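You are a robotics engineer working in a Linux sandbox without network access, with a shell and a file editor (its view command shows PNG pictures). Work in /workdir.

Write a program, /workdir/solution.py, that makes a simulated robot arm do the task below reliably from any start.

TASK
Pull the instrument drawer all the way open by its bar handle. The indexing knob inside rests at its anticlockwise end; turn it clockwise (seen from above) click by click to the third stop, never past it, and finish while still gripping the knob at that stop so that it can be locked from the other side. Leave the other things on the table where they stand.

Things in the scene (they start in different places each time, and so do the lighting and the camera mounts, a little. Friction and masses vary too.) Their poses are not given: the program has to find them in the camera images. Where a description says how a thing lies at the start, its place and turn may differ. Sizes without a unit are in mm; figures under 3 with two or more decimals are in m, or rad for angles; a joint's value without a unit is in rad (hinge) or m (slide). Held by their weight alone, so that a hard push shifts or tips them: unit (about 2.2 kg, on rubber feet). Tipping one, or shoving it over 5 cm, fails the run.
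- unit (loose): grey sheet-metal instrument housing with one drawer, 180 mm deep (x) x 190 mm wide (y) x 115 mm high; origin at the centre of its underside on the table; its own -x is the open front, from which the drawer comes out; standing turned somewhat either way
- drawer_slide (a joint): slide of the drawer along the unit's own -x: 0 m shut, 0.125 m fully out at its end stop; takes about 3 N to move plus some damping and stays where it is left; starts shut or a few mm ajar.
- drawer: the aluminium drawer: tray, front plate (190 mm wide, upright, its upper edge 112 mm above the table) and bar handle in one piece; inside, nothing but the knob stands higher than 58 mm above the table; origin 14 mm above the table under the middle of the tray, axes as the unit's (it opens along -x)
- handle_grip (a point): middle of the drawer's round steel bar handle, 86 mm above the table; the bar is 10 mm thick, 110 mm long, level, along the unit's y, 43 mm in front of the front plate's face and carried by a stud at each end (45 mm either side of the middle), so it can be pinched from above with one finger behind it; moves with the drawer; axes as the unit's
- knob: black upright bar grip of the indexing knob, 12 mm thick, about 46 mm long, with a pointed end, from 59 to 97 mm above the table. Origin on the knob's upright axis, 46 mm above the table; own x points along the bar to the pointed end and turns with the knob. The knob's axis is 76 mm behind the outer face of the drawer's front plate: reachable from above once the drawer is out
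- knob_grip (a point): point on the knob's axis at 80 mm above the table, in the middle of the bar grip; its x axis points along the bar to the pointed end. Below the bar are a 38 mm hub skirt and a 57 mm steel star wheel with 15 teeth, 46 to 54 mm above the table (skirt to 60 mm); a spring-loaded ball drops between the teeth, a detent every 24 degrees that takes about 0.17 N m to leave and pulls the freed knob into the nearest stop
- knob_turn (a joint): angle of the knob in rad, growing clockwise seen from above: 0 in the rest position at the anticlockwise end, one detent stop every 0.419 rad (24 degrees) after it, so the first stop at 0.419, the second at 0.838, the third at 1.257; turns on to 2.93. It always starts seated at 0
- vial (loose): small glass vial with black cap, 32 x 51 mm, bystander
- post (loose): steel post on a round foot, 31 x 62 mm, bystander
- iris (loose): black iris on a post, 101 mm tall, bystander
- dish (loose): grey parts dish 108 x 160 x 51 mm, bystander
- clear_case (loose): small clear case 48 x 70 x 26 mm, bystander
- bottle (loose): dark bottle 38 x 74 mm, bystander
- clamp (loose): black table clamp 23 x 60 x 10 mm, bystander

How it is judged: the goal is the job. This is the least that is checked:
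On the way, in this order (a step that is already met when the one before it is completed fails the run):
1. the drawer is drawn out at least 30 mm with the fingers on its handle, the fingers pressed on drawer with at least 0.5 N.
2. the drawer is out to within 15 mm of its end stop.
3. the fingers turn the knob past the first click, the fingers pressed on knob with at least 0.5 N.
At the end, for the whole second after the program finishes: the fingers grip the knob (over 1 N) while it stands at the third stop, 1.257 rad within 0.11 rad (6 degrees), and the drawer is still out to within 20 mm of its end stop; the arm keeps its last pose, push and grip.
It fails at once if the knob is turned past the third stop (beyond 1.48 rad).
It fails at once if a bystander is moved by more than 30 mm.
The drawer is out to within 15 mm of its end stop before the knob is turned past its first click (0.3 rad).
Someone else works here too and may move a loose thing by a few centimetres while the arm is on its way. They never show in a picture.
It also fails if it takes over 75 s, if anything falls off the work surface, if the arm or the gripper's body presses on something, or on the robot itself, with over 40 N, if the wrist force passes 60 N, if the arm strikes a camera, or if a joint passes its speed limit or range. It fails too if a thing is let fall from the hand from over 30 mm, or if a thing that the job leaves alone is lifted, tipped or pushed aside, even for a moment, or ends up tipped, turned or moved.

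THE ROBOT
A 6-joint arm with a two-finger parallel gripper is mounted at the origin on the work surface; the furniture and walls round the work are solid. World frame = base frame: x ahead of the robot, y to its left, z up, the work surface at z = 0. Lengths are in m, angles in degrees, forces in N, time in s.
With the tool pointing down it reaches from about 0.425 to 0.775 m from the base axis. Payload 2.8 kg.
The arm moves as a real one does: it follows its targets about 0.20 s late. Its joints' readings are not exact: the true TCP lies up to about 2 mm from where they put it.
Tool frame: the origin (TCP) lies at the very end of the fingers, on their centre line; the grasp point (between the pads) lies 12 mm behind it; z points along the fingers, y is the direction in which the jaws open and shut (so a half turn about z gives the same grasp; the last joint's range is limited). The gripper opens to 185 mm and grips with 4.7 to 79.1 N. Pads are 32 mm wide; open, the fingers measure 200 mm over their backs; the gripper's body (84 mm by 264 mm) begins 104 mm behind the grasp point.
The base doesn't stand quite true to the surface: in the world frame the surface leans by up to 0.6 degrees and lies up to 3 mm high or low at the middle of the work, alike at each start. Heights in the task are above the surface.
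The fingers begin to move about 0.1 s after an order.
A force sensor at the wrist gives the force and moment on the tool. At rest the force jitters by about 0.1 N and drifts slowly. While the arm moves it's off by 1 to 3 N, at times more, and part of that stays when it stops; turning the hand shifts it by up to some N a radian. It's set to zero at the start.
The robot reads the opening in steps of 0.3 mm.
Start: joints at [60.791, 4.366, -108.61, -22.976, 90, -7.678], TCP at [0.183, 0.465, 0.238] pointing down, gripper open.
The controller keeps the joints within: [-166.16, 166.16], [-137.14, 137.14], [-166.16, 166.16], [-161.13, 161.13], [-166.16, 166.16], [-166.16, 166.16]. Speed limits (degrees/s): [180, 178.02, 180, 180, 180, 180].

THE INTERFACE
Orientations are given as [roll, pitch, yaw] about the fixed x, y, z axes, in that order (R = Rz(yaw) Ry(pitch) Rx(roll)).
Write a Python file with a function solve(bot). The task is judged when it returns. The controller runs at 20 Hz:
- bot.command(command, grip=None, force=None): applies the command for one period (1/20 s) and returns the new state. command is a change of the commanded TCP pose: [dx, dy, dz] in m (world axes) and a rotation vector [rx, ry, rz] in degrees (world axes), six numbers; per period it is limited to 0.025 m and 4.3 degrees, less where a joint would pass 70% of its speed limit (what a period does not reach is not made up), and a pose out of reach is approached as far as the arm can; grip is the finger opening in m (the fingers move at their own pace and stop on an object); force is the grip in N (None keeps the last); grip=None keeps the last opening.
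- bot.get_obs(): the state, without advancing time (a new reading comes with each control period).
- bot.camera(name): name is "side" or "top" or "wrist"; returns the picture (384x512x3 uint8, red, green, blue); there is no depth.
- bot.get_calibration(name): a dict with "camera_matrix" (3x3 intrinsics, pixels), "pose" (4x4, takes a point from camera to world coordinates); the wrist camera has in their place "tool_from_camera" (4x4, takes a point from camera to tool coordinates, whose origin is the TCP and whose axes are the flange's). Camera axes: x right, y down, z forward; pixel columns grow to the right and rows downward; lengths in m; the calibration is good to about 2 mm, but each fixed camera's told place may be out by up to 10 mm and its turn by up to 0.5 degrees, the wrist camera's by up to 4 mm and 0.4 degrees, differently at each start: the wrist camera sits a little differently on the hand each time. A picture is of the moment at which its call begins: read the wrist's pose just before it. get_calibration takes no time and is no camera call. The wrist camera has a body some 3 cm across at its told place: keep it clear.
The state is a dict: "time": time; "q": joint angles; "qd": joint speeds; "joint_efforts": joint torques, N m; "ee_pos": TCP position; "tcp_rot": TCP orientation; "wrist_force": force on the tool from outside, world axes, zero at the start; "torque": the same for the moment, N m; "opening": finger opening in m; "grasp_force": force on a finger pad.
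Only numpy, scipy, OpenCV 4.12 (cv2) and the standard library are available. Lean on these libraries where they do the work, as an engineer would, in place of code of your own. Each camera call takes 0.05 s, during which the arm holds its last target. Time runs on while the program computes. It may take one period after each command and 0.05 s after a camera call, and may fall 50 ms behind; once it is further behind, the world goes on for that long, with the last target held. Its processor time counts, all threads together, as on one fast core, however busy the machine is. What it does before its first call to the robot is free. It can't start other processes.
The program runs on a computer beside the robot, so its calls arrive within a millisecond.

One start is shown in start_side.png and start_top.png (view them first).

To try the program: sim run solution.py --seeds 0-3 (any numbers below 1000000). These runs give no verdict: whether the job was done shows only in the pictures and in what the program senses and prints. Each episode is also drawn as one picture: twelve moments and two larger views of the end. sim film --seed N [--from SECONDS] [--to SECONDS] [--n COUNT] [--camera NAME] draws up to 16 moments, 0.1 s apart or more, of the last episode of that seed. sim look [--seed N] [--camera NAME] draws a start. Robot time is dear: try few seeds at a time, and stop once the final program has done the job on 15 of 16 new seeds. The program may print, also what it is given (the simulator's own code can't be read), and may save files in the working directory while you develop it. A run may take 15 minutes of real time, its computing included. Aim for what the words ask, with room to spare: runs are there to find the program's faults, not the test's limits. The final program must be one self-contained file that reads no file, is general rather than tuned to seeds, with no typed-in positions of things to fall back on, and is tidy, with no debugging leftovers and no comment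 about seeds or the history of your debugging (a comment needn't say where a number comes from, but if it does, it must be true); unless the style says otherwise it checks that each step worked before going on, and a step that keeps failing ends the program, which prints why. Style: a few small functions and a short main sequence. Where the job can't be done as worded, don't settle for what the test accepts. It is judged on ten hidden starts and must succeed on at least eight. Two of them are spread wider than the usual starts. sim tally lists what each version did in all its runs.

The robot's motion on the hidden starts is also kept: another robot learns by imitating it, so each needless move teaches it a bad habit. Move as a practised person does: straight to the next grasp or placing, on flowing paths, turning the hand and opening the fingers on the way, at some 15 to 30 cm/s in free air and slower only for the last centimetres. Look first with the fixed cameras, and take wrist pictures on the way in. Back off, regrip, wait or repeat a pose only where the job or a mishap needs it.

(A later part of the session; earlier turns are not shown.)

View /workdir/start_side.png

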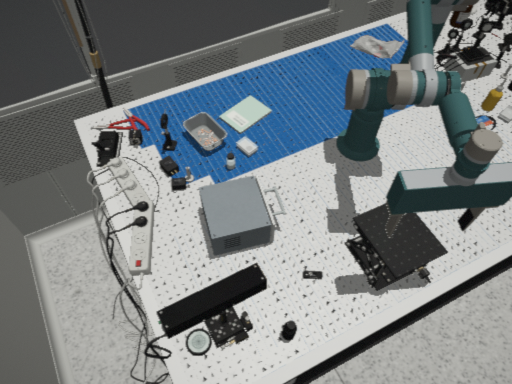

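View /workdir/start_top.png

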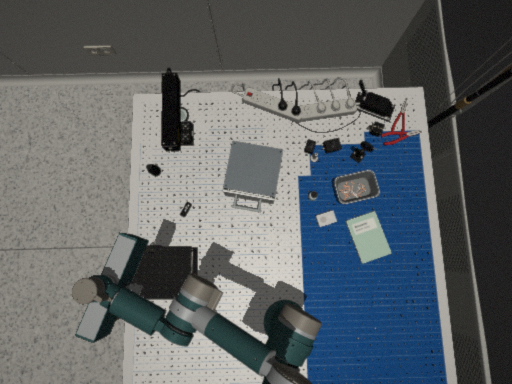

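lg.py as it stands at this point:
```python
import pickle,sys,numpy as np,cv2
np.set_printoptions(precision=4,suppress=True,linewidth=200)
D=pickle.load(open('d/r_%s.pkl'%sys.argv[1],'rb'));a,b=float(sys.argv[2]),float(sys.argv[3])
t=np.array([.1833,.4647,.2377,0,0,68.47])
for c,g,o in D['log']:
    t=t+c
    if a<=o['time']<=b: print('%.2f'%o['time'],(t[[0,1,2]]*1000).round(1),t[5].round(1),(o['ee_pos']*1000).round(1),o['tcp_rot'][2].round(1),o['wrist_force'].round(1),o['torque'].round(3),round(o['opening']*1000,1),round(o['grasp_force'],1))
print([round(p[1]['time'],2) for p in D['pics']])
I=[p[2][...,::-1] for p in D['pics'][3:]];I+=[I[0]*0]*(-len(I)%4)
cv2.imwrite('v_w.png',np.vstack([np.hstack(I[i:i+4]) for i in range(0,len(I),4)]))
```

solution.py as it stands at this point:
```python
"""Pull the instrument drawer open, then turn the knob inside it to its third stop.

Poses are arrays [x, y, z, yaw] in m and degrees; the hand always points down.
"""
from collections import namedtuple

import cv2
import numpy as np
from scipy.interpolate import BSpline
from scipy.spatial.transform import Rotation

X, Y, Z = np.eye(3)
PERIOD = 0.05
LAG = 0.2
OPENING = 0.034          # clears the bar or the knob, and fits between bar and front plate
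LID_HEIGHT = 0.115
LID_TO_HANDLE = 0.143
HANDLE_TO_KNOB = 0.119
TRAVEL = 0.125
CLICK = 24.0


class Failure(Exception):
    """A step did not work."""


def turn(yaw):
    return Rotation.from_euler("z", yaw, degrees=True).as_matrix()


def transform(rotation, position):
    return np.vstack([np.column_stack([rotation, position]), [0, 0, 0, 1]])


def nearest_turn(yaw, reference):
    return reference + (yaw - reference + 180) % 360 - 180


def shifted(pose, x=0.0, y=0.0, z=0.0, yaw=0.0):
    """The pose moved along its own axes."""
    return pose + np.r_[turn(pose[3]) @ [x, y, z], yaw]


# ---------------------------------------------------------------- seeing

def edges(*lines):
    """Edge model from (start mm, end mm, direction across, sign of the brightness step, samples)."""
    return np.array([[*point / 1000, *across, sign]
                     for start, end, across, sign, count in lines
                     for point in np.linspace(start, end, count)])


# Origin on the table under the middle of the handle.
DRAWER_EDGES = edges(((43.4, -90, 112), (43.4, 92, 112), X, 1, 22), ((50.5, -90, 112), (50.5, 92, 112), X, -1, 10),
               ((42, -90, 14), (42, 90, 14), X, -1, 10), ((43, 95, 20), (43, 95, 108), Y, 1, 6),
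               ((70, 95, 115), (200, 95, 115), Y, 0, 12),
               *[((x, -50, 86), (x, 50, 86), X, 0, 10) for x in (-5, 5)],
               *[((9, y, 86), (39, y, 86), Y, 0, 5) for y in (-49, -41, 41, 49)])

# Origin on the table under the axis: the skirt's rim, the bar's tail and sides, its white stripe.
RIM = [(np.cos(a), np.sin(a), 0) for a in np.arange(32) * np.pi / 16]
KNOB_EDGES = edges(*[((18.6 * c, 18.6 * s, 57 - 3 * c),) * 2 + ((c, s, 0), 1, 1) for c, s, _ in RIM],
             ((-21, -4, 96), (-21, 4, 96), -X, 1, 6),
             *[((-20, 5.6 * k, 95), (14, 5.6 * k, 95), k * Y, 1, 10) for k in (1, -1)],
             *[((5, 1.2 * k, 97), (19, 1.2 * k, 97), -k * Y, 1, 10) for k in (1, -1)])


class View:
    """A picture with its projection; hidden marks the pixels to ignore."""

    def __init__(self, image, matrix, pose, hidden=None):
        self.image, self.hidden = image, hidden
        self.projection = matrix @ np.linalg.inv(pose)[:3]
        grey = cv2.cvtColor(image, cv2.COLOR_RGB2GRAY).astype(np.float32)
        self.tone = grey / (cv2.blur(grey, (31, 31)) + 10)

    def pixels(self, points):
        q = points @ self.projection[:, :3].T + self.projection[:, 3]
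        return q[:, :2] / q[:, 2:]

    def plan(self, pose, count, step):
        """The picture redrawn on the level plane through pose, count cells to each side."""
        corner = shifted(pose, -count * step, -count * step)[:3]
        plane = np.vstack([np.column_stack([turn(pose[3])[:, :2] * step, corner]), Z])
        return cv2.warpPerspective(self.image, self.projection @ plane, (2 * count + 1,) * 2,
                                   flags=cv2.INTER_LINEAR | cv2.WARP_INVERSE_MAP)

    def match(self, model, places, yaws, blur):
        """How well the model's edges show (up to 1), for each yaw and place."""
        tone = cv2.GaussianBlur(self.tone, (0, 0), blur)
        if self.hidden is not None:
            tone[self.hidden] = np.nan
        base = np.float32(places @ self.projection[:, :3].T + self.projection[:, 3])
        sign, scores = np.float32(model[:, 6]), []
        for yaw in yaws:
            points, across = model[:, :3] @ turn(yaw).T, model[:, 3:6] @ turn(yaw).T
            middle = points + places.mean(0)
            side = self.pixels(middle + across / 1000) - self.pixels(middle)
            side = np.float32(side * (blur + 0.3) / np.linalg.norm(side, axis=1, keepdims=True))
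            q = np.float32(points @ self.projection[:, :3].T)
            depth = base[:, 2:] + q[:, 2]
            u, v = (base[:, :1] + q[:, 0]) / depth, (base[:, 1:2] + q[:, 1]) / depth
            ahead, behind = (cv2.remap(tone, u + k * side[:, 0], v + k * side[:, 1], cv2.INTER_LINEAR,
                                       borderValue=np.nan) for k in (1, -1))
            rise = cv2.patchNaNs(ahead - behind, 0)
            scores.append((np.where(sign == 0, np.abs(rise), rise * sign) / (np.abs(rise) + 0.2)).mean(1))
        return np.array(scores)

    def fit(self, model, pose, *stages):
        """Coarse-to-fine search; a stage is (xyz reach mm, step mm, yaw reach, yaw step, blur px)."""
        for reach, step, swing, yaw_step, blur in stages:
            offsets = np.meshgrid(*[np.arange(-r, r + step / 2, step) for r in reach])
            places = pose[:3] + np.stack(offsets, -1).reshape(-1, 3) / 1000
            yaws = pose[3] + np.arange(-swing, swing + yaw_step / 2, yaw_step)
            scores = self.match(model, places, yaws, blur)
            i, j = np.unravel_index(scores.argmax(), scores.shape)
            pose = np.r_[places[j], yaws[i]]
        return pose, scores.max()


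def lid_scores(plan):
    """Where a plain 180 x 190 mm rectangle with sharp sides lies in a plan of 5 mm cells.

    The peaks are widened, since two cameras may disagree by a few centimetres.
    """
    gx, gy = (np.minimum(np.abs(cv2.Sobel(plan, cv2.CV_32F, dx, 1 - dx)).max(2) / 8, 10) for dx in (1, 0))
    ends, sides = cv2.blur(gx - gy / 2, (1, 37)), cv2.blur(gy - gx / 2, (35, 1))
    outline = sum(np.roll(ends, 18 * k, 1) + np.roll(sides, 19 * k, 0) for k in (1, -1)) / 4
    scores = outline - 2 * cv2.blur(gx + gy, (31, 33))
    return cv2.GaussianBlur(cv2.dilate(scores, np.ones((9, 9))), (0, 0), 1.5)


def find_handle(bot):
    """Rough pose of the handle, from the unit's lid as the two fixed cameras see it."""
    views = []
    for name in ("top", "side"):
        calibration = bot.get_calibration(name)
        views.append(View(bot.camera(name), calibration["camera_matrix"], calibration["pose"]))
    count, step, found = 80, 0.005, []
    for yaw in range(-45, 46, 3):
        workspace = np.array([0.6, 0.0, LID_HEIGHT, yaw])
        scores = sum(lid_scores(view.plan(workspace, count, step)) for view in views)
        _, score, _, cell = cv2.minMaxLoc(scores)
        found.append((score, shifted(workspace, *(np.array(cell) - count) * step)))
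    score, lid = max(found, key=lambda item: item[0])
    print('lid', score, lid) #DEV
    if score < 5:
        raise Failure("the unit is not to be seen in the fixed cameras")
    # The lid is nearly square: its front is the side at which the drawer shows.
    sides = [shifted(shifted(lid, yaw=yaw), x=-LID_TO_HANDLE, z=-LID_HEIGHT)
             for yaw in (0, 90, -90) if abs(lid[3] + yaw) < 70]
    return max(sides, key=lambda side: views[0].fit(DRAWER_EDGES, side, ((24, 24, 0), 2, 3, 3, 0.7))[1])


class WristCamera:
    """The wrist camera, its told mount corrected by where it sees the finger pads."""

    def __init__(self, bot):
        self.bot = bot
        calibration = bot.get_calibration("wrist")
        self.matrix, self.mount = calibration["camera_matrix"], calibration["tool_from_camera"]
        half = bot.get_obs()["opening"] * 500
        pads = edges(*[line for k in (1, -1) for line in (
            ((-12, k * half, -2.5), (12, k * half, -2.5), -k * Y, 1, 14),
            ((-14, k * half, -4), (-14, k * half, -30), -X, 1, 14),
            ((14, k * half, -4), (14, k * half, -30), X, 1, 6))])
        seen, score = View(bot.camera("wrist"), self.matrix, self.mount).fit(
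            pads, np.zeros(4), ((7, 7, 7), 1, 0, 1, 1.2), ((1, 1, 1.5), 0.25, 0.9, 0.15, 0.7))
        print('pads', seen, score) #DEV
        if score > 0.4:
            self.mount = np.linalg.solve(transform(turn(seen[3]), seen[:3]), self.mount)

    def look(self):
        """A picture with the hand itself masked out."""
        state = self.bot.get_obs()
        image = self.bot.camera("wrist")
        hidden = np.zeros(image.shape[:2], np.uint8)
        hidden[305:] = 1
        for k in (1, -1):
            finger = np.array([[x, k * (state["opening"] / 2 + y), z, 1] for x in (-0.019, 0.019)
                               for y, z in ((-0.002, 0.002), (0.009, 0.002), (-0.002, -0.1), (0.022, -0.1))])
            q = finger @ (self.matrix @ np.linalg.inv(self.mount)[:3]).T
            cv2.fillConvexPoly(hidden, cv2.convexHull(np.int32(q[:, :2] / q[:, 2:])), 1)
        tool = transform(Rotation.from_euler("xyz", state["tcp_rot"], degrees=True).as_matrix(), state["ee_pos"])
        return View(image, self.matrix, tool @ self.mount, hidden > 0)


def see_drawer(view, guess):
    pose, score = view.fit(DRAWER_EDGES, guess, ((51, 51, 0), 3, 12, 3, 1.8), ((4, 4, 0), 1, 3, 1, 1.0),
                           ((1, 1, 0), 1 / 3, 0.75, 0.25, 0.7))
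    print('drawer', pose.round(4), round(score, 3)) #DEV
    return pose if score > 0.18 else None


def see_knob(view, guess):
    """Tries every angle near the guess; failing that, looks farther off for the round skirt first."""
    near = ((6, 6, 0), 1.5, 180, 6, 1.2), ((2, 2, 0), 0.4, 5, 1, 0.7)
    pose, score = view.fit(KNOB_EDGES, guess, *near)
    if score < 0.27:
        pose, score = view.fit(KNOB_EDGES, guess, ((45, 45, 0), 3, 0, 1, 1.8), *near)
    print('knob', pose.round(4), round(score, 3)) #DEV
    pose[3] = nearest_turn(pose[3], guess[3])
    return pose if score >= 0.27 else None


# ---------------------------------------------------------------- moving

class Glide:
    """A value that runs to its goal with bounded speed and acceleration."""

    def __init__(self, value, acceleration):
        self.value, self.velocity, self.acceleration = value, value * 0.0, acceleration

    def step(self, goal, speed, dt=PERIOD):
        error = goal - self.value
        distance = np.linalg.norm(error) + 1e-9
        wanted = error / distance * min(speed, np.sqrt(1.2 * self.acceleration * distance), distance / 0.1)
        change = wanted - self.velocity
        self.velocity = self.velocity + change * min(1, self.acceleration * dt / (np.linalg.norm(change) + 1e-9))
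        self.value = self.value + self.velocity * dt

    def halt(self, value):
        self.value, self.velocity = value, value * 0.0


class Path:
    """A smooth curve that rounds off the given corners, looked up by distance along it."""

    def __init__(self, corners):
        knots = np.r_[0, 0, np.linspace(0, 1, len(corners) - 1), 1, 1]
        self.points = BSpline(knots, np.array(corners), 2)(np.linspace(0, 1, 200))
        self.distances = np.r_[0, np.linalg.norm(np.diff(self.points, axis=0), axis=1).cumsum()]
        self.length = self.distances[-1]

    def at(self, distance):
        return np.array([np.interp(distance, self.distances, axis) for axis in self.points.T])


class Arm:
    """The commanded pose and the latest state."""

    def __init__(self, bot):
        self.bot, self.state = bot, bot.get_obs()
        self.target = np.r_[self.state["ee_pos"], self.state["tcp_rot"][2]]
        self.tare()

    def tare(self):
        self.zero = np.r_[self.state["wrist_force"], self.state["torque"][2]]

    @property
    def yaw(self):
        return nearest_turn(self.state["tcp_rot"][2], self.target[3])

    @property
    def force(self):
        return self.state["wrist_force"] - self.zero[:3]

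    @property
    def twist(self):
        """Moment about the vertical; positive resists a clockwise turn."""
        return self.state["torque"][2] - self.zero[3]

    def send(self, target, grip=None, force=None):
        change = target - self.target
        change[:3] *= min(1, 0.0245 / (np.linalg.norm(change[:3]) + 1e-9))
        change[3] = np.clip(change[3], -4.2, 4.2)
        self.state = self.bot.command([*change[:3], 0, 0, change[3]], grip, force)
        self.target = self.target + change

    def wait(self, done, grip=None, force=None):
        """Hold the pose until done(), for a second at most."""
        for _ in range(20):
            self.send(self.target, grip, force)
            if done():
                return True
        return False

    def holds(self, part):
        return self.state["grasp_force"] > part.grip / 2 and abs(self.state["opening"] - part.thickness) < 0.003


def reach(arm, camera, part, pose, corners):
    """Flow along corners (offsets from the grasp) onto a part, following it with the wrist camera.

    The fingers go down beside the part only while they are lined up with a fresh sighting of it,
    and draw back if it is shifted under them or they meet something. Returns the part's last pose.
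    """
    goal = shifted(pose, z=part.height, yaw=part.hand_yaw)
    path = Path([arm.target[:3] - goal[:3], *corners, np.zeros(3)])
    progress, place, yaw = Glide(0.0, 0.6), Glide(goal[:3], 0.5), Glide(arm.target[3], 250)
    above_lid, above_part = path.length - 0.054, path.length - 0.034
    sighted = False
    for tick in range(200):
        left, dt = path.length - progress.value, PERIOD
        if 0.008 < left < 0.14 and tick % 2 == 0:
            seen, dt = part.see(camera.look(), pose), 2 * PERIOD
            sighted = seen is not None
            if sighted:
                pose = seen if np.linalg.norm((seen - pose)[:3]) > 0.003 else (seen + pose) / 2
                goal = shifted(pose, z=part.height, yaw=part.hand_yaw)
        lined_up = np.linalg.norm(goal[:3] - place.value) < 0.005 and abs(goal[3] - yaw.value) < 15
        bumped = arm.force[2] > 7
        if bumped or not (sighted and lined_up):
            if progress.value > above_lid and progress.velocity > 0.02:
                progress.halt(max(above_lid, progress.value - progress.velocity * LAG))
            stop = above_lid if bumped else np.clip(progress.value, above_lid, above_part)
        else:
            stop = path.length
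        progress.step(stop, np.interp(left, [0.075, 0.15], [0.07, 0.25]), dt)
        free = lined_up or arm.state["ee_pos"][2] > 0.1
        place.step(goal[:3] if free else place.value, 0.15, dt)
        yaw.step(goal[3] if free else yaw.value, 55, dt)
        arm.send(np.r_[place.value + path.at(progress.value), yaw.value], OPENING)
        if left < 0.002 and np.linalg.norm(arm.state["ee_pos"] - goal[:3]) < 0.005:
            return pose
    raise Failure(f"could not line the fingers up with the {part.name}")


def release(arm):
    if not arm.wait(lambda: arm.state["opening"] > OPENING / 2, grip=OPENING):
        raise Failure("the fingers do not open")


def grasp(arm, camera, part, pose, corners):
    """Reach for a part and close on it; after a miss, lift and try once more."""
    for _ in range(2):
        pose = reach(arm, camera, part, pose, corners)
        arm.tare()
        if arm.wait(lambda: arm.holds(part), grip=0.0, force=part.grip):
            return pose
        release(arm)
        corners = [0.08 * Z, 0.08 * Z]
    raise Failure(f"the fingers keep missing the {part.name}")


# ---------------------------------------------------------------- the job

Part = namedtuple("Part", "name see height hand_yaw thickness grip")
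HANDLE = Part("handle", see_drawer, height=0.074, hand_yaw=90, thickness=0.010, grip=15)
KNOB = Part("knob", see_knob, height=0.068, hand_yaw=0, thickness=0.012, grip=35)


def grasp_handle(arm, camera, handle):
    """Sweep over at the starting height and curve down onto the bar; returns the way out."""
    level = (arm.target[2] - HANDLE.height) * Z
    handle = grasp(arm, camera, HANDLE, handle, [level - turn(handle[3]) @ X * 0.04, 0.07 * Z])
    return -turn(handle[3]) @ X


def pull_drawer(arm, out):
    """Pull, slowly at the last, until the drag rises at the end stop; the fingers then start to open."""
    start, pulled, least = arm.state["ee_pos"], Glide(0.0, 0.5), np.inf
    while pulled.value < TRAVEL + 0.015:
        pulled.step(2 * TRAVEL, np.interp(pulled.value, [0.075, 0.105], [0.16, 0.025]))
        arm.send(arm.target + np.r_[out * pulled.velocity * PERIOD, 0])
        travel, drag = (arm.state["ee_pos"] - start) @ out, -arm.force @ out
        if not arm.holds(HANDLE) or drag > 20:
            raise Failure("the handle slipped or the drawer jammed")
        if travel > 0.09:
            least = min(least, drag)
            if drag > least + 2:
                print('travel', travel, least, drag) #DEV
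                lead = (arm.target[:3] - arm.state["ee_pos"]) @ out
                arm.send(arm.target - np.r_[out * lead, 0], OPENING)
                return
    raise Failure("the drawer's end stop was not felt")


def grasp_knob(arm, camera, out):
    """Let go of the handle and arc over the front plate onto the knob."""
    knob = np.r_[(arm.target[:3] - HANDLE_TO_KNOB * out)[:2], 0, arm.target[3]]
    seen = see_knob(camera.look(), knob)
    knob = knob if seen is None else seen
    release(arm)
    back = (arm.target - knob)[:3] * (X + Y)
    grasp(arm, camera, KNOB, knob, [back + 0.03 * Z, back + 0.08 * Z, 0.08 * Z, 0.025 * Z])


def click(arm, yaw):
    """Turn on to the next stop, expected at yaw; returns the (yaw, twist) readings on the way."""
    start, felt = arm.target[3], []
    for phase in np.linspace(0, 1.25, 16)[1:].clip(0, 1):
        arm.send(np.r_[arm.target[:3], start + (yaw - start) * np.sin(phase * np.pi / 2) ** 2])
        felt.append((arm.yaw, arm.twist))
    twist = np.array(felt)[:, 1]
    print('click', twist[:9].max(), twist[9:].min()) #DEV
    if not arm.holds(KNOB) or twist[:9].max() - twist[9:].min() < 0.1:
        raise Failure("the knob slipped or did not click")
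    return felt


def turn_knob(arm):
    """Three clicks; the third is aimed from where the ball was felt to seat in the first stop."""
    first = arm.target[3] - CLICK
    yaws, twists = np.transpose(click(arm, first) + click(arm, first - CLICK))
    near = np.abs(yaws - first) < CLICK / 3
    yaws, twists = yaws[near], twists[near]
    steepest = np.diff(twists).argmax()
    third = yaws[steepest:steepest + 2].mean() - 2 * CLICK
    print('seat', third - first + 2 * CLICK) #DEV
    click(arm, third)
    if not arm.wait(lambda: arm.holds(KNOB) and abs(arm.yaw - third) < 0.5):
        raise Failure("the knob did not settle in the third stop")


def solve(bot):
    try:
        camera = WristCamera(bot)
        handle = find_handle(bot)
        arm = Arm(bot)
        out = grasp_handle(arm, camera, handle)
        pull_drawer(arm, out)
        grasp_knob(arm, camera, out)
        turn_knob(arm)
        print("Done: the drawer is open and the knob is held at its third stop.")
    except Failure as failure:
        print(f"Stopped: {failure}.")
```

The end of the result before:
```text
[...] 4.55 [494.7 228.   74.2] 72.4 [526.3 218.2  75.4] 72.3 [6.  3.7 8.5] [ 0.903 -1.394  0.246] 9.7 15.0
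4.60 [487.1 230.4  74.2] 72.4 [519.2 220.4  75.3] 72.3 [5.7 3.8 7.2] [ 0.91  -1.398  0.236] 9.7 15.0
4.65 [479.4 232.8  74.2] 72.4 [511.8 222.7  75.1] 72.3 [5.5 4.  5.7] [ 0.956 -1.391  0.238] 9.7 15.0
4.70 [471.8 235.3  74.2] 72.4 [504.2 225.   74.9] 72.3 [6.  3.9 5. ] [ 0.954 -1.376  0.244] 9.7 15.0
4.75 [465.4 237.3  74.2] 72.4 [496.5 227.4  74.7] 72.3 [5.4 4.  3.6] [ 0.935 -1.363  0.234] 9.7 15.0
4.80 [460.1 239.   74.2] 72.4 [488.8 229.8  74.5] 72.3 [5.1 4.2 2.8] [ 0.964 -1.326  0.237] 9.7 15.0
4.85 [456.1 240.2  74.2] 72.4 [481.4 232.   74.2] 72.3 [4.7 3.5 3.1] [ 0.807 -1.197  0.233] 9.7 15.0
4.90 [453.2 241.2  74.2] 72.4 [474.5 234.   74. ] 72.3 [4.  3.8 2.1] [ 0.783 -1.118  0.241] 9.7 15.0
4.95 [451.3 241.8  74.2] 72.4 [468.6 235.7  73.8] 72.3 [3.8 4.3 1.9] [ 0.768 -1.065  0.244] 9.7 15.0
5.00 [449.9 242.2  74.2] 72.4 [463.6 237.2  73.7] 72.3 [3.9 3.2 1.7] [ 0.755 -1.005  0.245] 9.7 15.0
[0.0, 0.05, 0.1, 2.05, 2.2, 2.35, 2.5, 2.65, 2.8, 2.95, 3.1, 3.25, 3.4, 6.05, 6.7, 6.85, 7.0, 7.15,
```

```bash
cd /workdir; python3 - <<'E'
s=open('solution.py').read()
def rep(a,b):
    global s
    assert a in s,a
    s=s.replace(a,b)
rep("np.interp(left, [0.075, 0.15], [0.07, 0.25])","np.interp(left, [0.05, 0.14], [part.creep, 0.25])")
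rep('thickness grip")','thickness grip creep")')
rep("grip=15)","grip=15, creep=0.04)");rep("grip=35)","grip=35, creep=0.06)")
rep('''        if bumped or not (sighted and lined_up):
            if progress.value > above_lid and progress.velocity > 0.02:
                progress.halt(max(above_lid, progress.value - progress.velocity * LAG))
            stop = above_lid if bumped else np.clip(progress.value, above_lid, above_part)
        else:
            stop = path.length
''','''        if arm.force[2] > BUMP:
            progress.halt(min(progress.value, above_lid - 0.015))
        stop = path.length
        if not (sighted and lined_up):
            if progress.value > above_lid and progress.velocity > 0.02:
                progress.halt(max(above_lid, progress.value - progress.velocity * LAG))
            stop = np.clip(progress.value, above_lid, above_part)
''')
rep("        bumped = arm.force[2] > 7\n","")
rep("CLICK = 24.0\n","CLICK = 24.0\nBUMP = 7.0               # upward force that means a fingertip has landed on something\n")
open('solution.py','w').write(s)
E
cat solution.py wrap.py inj.py > dev.py; rm d/r_0342.pkl; sim run dev.py --seeds 12 | grep -v '^    knob'; python3 lg.py 0342 2.9 5 | cut -c1-100
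```

```text
seed 12: ran (13.9 s, 0.1 s of it while the program computed)
  peaks (forces smoothed over 0.04 s; joint_speed as a share of its limit): {'wrist_N': 18.49, 'joint_speed': 0.33}
  printed:
    pads [ 0.0015 -0.0013 -0.0025  0.    ] 0.64905596
    lid 11.782052993774414 [  0.6872   0.1714   0.115  -18.    ]
    drawer [  0.5506   0.2106   0.     -17.5   ] 0.416
    drawer [  0.5504   0.2101   0.     -17.5   ] 0.34
    drawer [  0.5503   0.2106   0.     -17.75  ] 0.356
    drawer [  0.5502   0.2106   0.     -17.625 ] 0.361
    drawer [  0.55     0.2103   0.     -17.625 ] 0.358
    drawer [  0.5499   0.2109   0.     -17.875 ] 0.353
    drawer [  0.5501   0.2101   0.     -17.5   ] 0.338
    drawer [  0.5499   0.2102   0.     -17.625 ] 0.338
    drawer [  0.5524   0.2094   0.     -17.375 ] 0.334
    drawer [  0.5524   0.2094   0.     -16.875 ] 0.341
    drawer [  0.5521   0.2101   0.     -17.625 ] 0.362
    drawer [  0.5519   0.2094   0.     -17.625 ] 0.358
    drawer [  0.5521   0.2102   0.     -17.75  ] 0.355
    drawer [  0.5521   0.2099   0.     -17.625 ] 0.352
    drawer [  0.5518   0.2099   0.     -17.625 ] 0.351
    drawer [  0.5519   0.2099   0.     -17.625 ] 0.343
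    drawer [  0.5523   0.2099   0.     -17.125 ] 0.338
    drawer [  0.5518   0.2099   0.     -17.625 ] 0.338
    travel 0.12406236336140979 2.198047633170476 5.603159399307934
    click 0.19069315679288637 -0.11101140652302299
    click 0.1931293606578359 -0.09963631324504763
    seat -0.1441484340364454
    click 0.2125655982266129 -0.07648258307646263
    Done: the drawer is open and the knob is held at its third stop.
    d/r_0342.pkl
seed 12 drawn, picture: /workdir/pics/film_24_12.png
1 run
2.90 [572.8 203.3 119.3] 72.4 [573.7 205.7 134.4] 72.4 [ 0.3 -0.2  0.4] [ 0.002 -0.034  0.002] 34.0 
3.00 [573.  203.3 115.3] 72.3 [574.1 205.  128.1] 72.4 [-0.1  0.  -0.4] [-0.005  0.006  0.007] 34.0 
3.05 [573.2 203.3 113.3] 72.3 [573.8 204.7 125. ] 72.4 [-0.2  0.2 -0.4] [-0.013  0.017  0.006] 34.0 
3.15 [573.6 202.9 109.3] 72.4 [573.7 204.3 119.7] 72.4 [-0.6 -0.  -0.2] [-0.    -0.014  0.007] 34.0 
3.20 [573.8 202.9 107.3] 72.4 [573.7 204.1 117.4] 72.3 [-0.2 -0.3 -0. ] [-0.     0.015 -0.001] 34.0 
3.30 [573.9 202.7 103.3] 72.4 [574.4 203.8 113.5] 72.3 [-6.4 -3.5 17.6] [-1.002  0.939 -0.103] 34.0 
3.35 [571.1 203.6 127.7] 72.4 [576.2 203.3 113.4] 72.3 [-4.5 -5.7 18.9] [-1.486  0.728 -0.149] 34.0 
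3.45 [565.5 205.4 136.8] 72.6 [574.6 202.8 113.7] 72.3 [2.4 1.8 2.9] [ 0.378 -0.666  0.017] 34.0 1.5
3.50 [562.5 206.3 133.3] 72.6 [571. 202. 115.] 72.3 [-1.2  0.5 -1.7] [ 0.053  0.04  -0.004] 34.0 0.0
3.60 [554.3 208.9 127.9] 72.9 [568.2 202.2 125.2] 72.4 [-0.5 -0.3  0.2] [-0.043  0.012  0.005] 34.0 
3.65 [551.1 209.9 126.6] 72.9 [568.1 203.6 130.5] 72.5 [ 1.7 -0.3  3.9] [-0.019 -0.183 -0.003] 34.0 
3.75 [549.8 210.6 122. ] 72.6 [560.3 206.5 130.6] 72.6 [-0.7  0.2  0.5] [ 0.009  0.03  -0.004] 34.0 
3.80 [550.  210.5 120. ] 72.6 [556.3 207.6 128.5] 72.7 [-1.1  0.   0.2] [0.014 0.057 0.002] 34.0 0.0
3.90 [550.2 210.2 116.1] 72.5 [551.9 209.4 124.8] 72.7 [-0.7  0.4 -0.9] [-0.007  0.037  0.002] 34.0 
3.95 [550.4 210.1 114.1] 72.5 [551.4 210.  124.1] 72.7 [-0.6  0.4  0.4] [0.01  0.028 0.002] 34.0 0.0
4.05 [550.8 210.4 110.1] 72.4 [551.5 210.6 121.4] 72.6 [-0.5  0.6  0.6] [-0.006  0.006  0.007] 34.0 
4.10 [550.9 210.3 108.1] 72.4 [551.3 210.6 119.1] 72.6 [-0.4  0.5  0.6] [-0.004 -0.001  0.01 ] 34.0 
4.20 [551.2 210.2 104.1] 72.4 [551.2 210.6 113.9] 72.5 [-0.4  0.5 -0.3] [-0.008  0.     0.008] 34.0 
4.25 [551.3 210.2 102.1] 72.4 [551.1 210.6 111.7] 72.4 [-0.   0.6 -0.1] [-0.011  0.003 -0.002] 34.0 
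4.35 [551.4 210.1  98.1] 72.4 [551.3 210.7 107.2] 72.4 [-0.1  0.4 -0.6] [-0.001 -0.003  0.011] 34.0 
4.40 [551.5 210.1  96.1] 72.4 [551.4 210.7 105.2] 72.4 [-0.1  0.1 -0.1] [ 0.003  0.001 -0.007] 34.0 
4.50 [551.6 210.   92.1] 72.4 [551.5 210.7 101.1] 72.4 [-0.3 -0.  -0.1] [ 0.003 -0.019  0.007] 34.0 
4.55 [551.7 210.   90.1] 72.4 [551.5 210.7  99.2] 72.4 [-0.3  0.   0.2] [-0.    -0.002  0.013] 34.0 
4.65 [552.  210.   86.1] 72.6 [551.7 210.8  95.1] 72.4 [-0.3  0.1 -0.2] [-0.001 -0.01   0.004] 34.0 
4.70 [552.  209.9  84.1] 72.6 [551.7 210.8  93.1] 72.4 [-0.  -0.   0.2] [-0.006  0.006  0.002] 34.0 
4.80 [551.9 209.9  80.1] 72.5 [551.9 210.8  89.1] 72.4 [-0.3  0.1 -0.3] [-0.008 -0.009  0.007] 34.0 
4.85 [552.  209.9  78.1] 72.5 [551.9 210.8  87.1] 72.5 [-0.2 -0.2  0.2] [ 0.    -0.001  0.006] 34.0 
4.90 [552.  209.9  76.1] 72.5 [552.1 210.9  85.2] 72.5 [-0.2  0.2  0.2] [ 0.001 -0.009  0.003] 34.0 
4.95 [552.  209.9  75.1] 72.5 [552.1 210.9  83. ] 72.5 [-0.1  0.5  0.3] [ 0.007  0.002 -0.01 ] 34.0 
5.00 [552.  209.9  74.5] 72.5 [552.  210.8  80.8] 72.5 [ 0.1 -0.1  0. ] [ 0.002 -0.01   0.016] 34.0 
[0.0, 0.05, 0.1, 2.15, 2.3, 2.45, 2.6, 2.75, 2.9, 3.05, 3.2, 3.35, 3.5, 3.65, 3.8, 3.95, 4.1, 4.25,
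```

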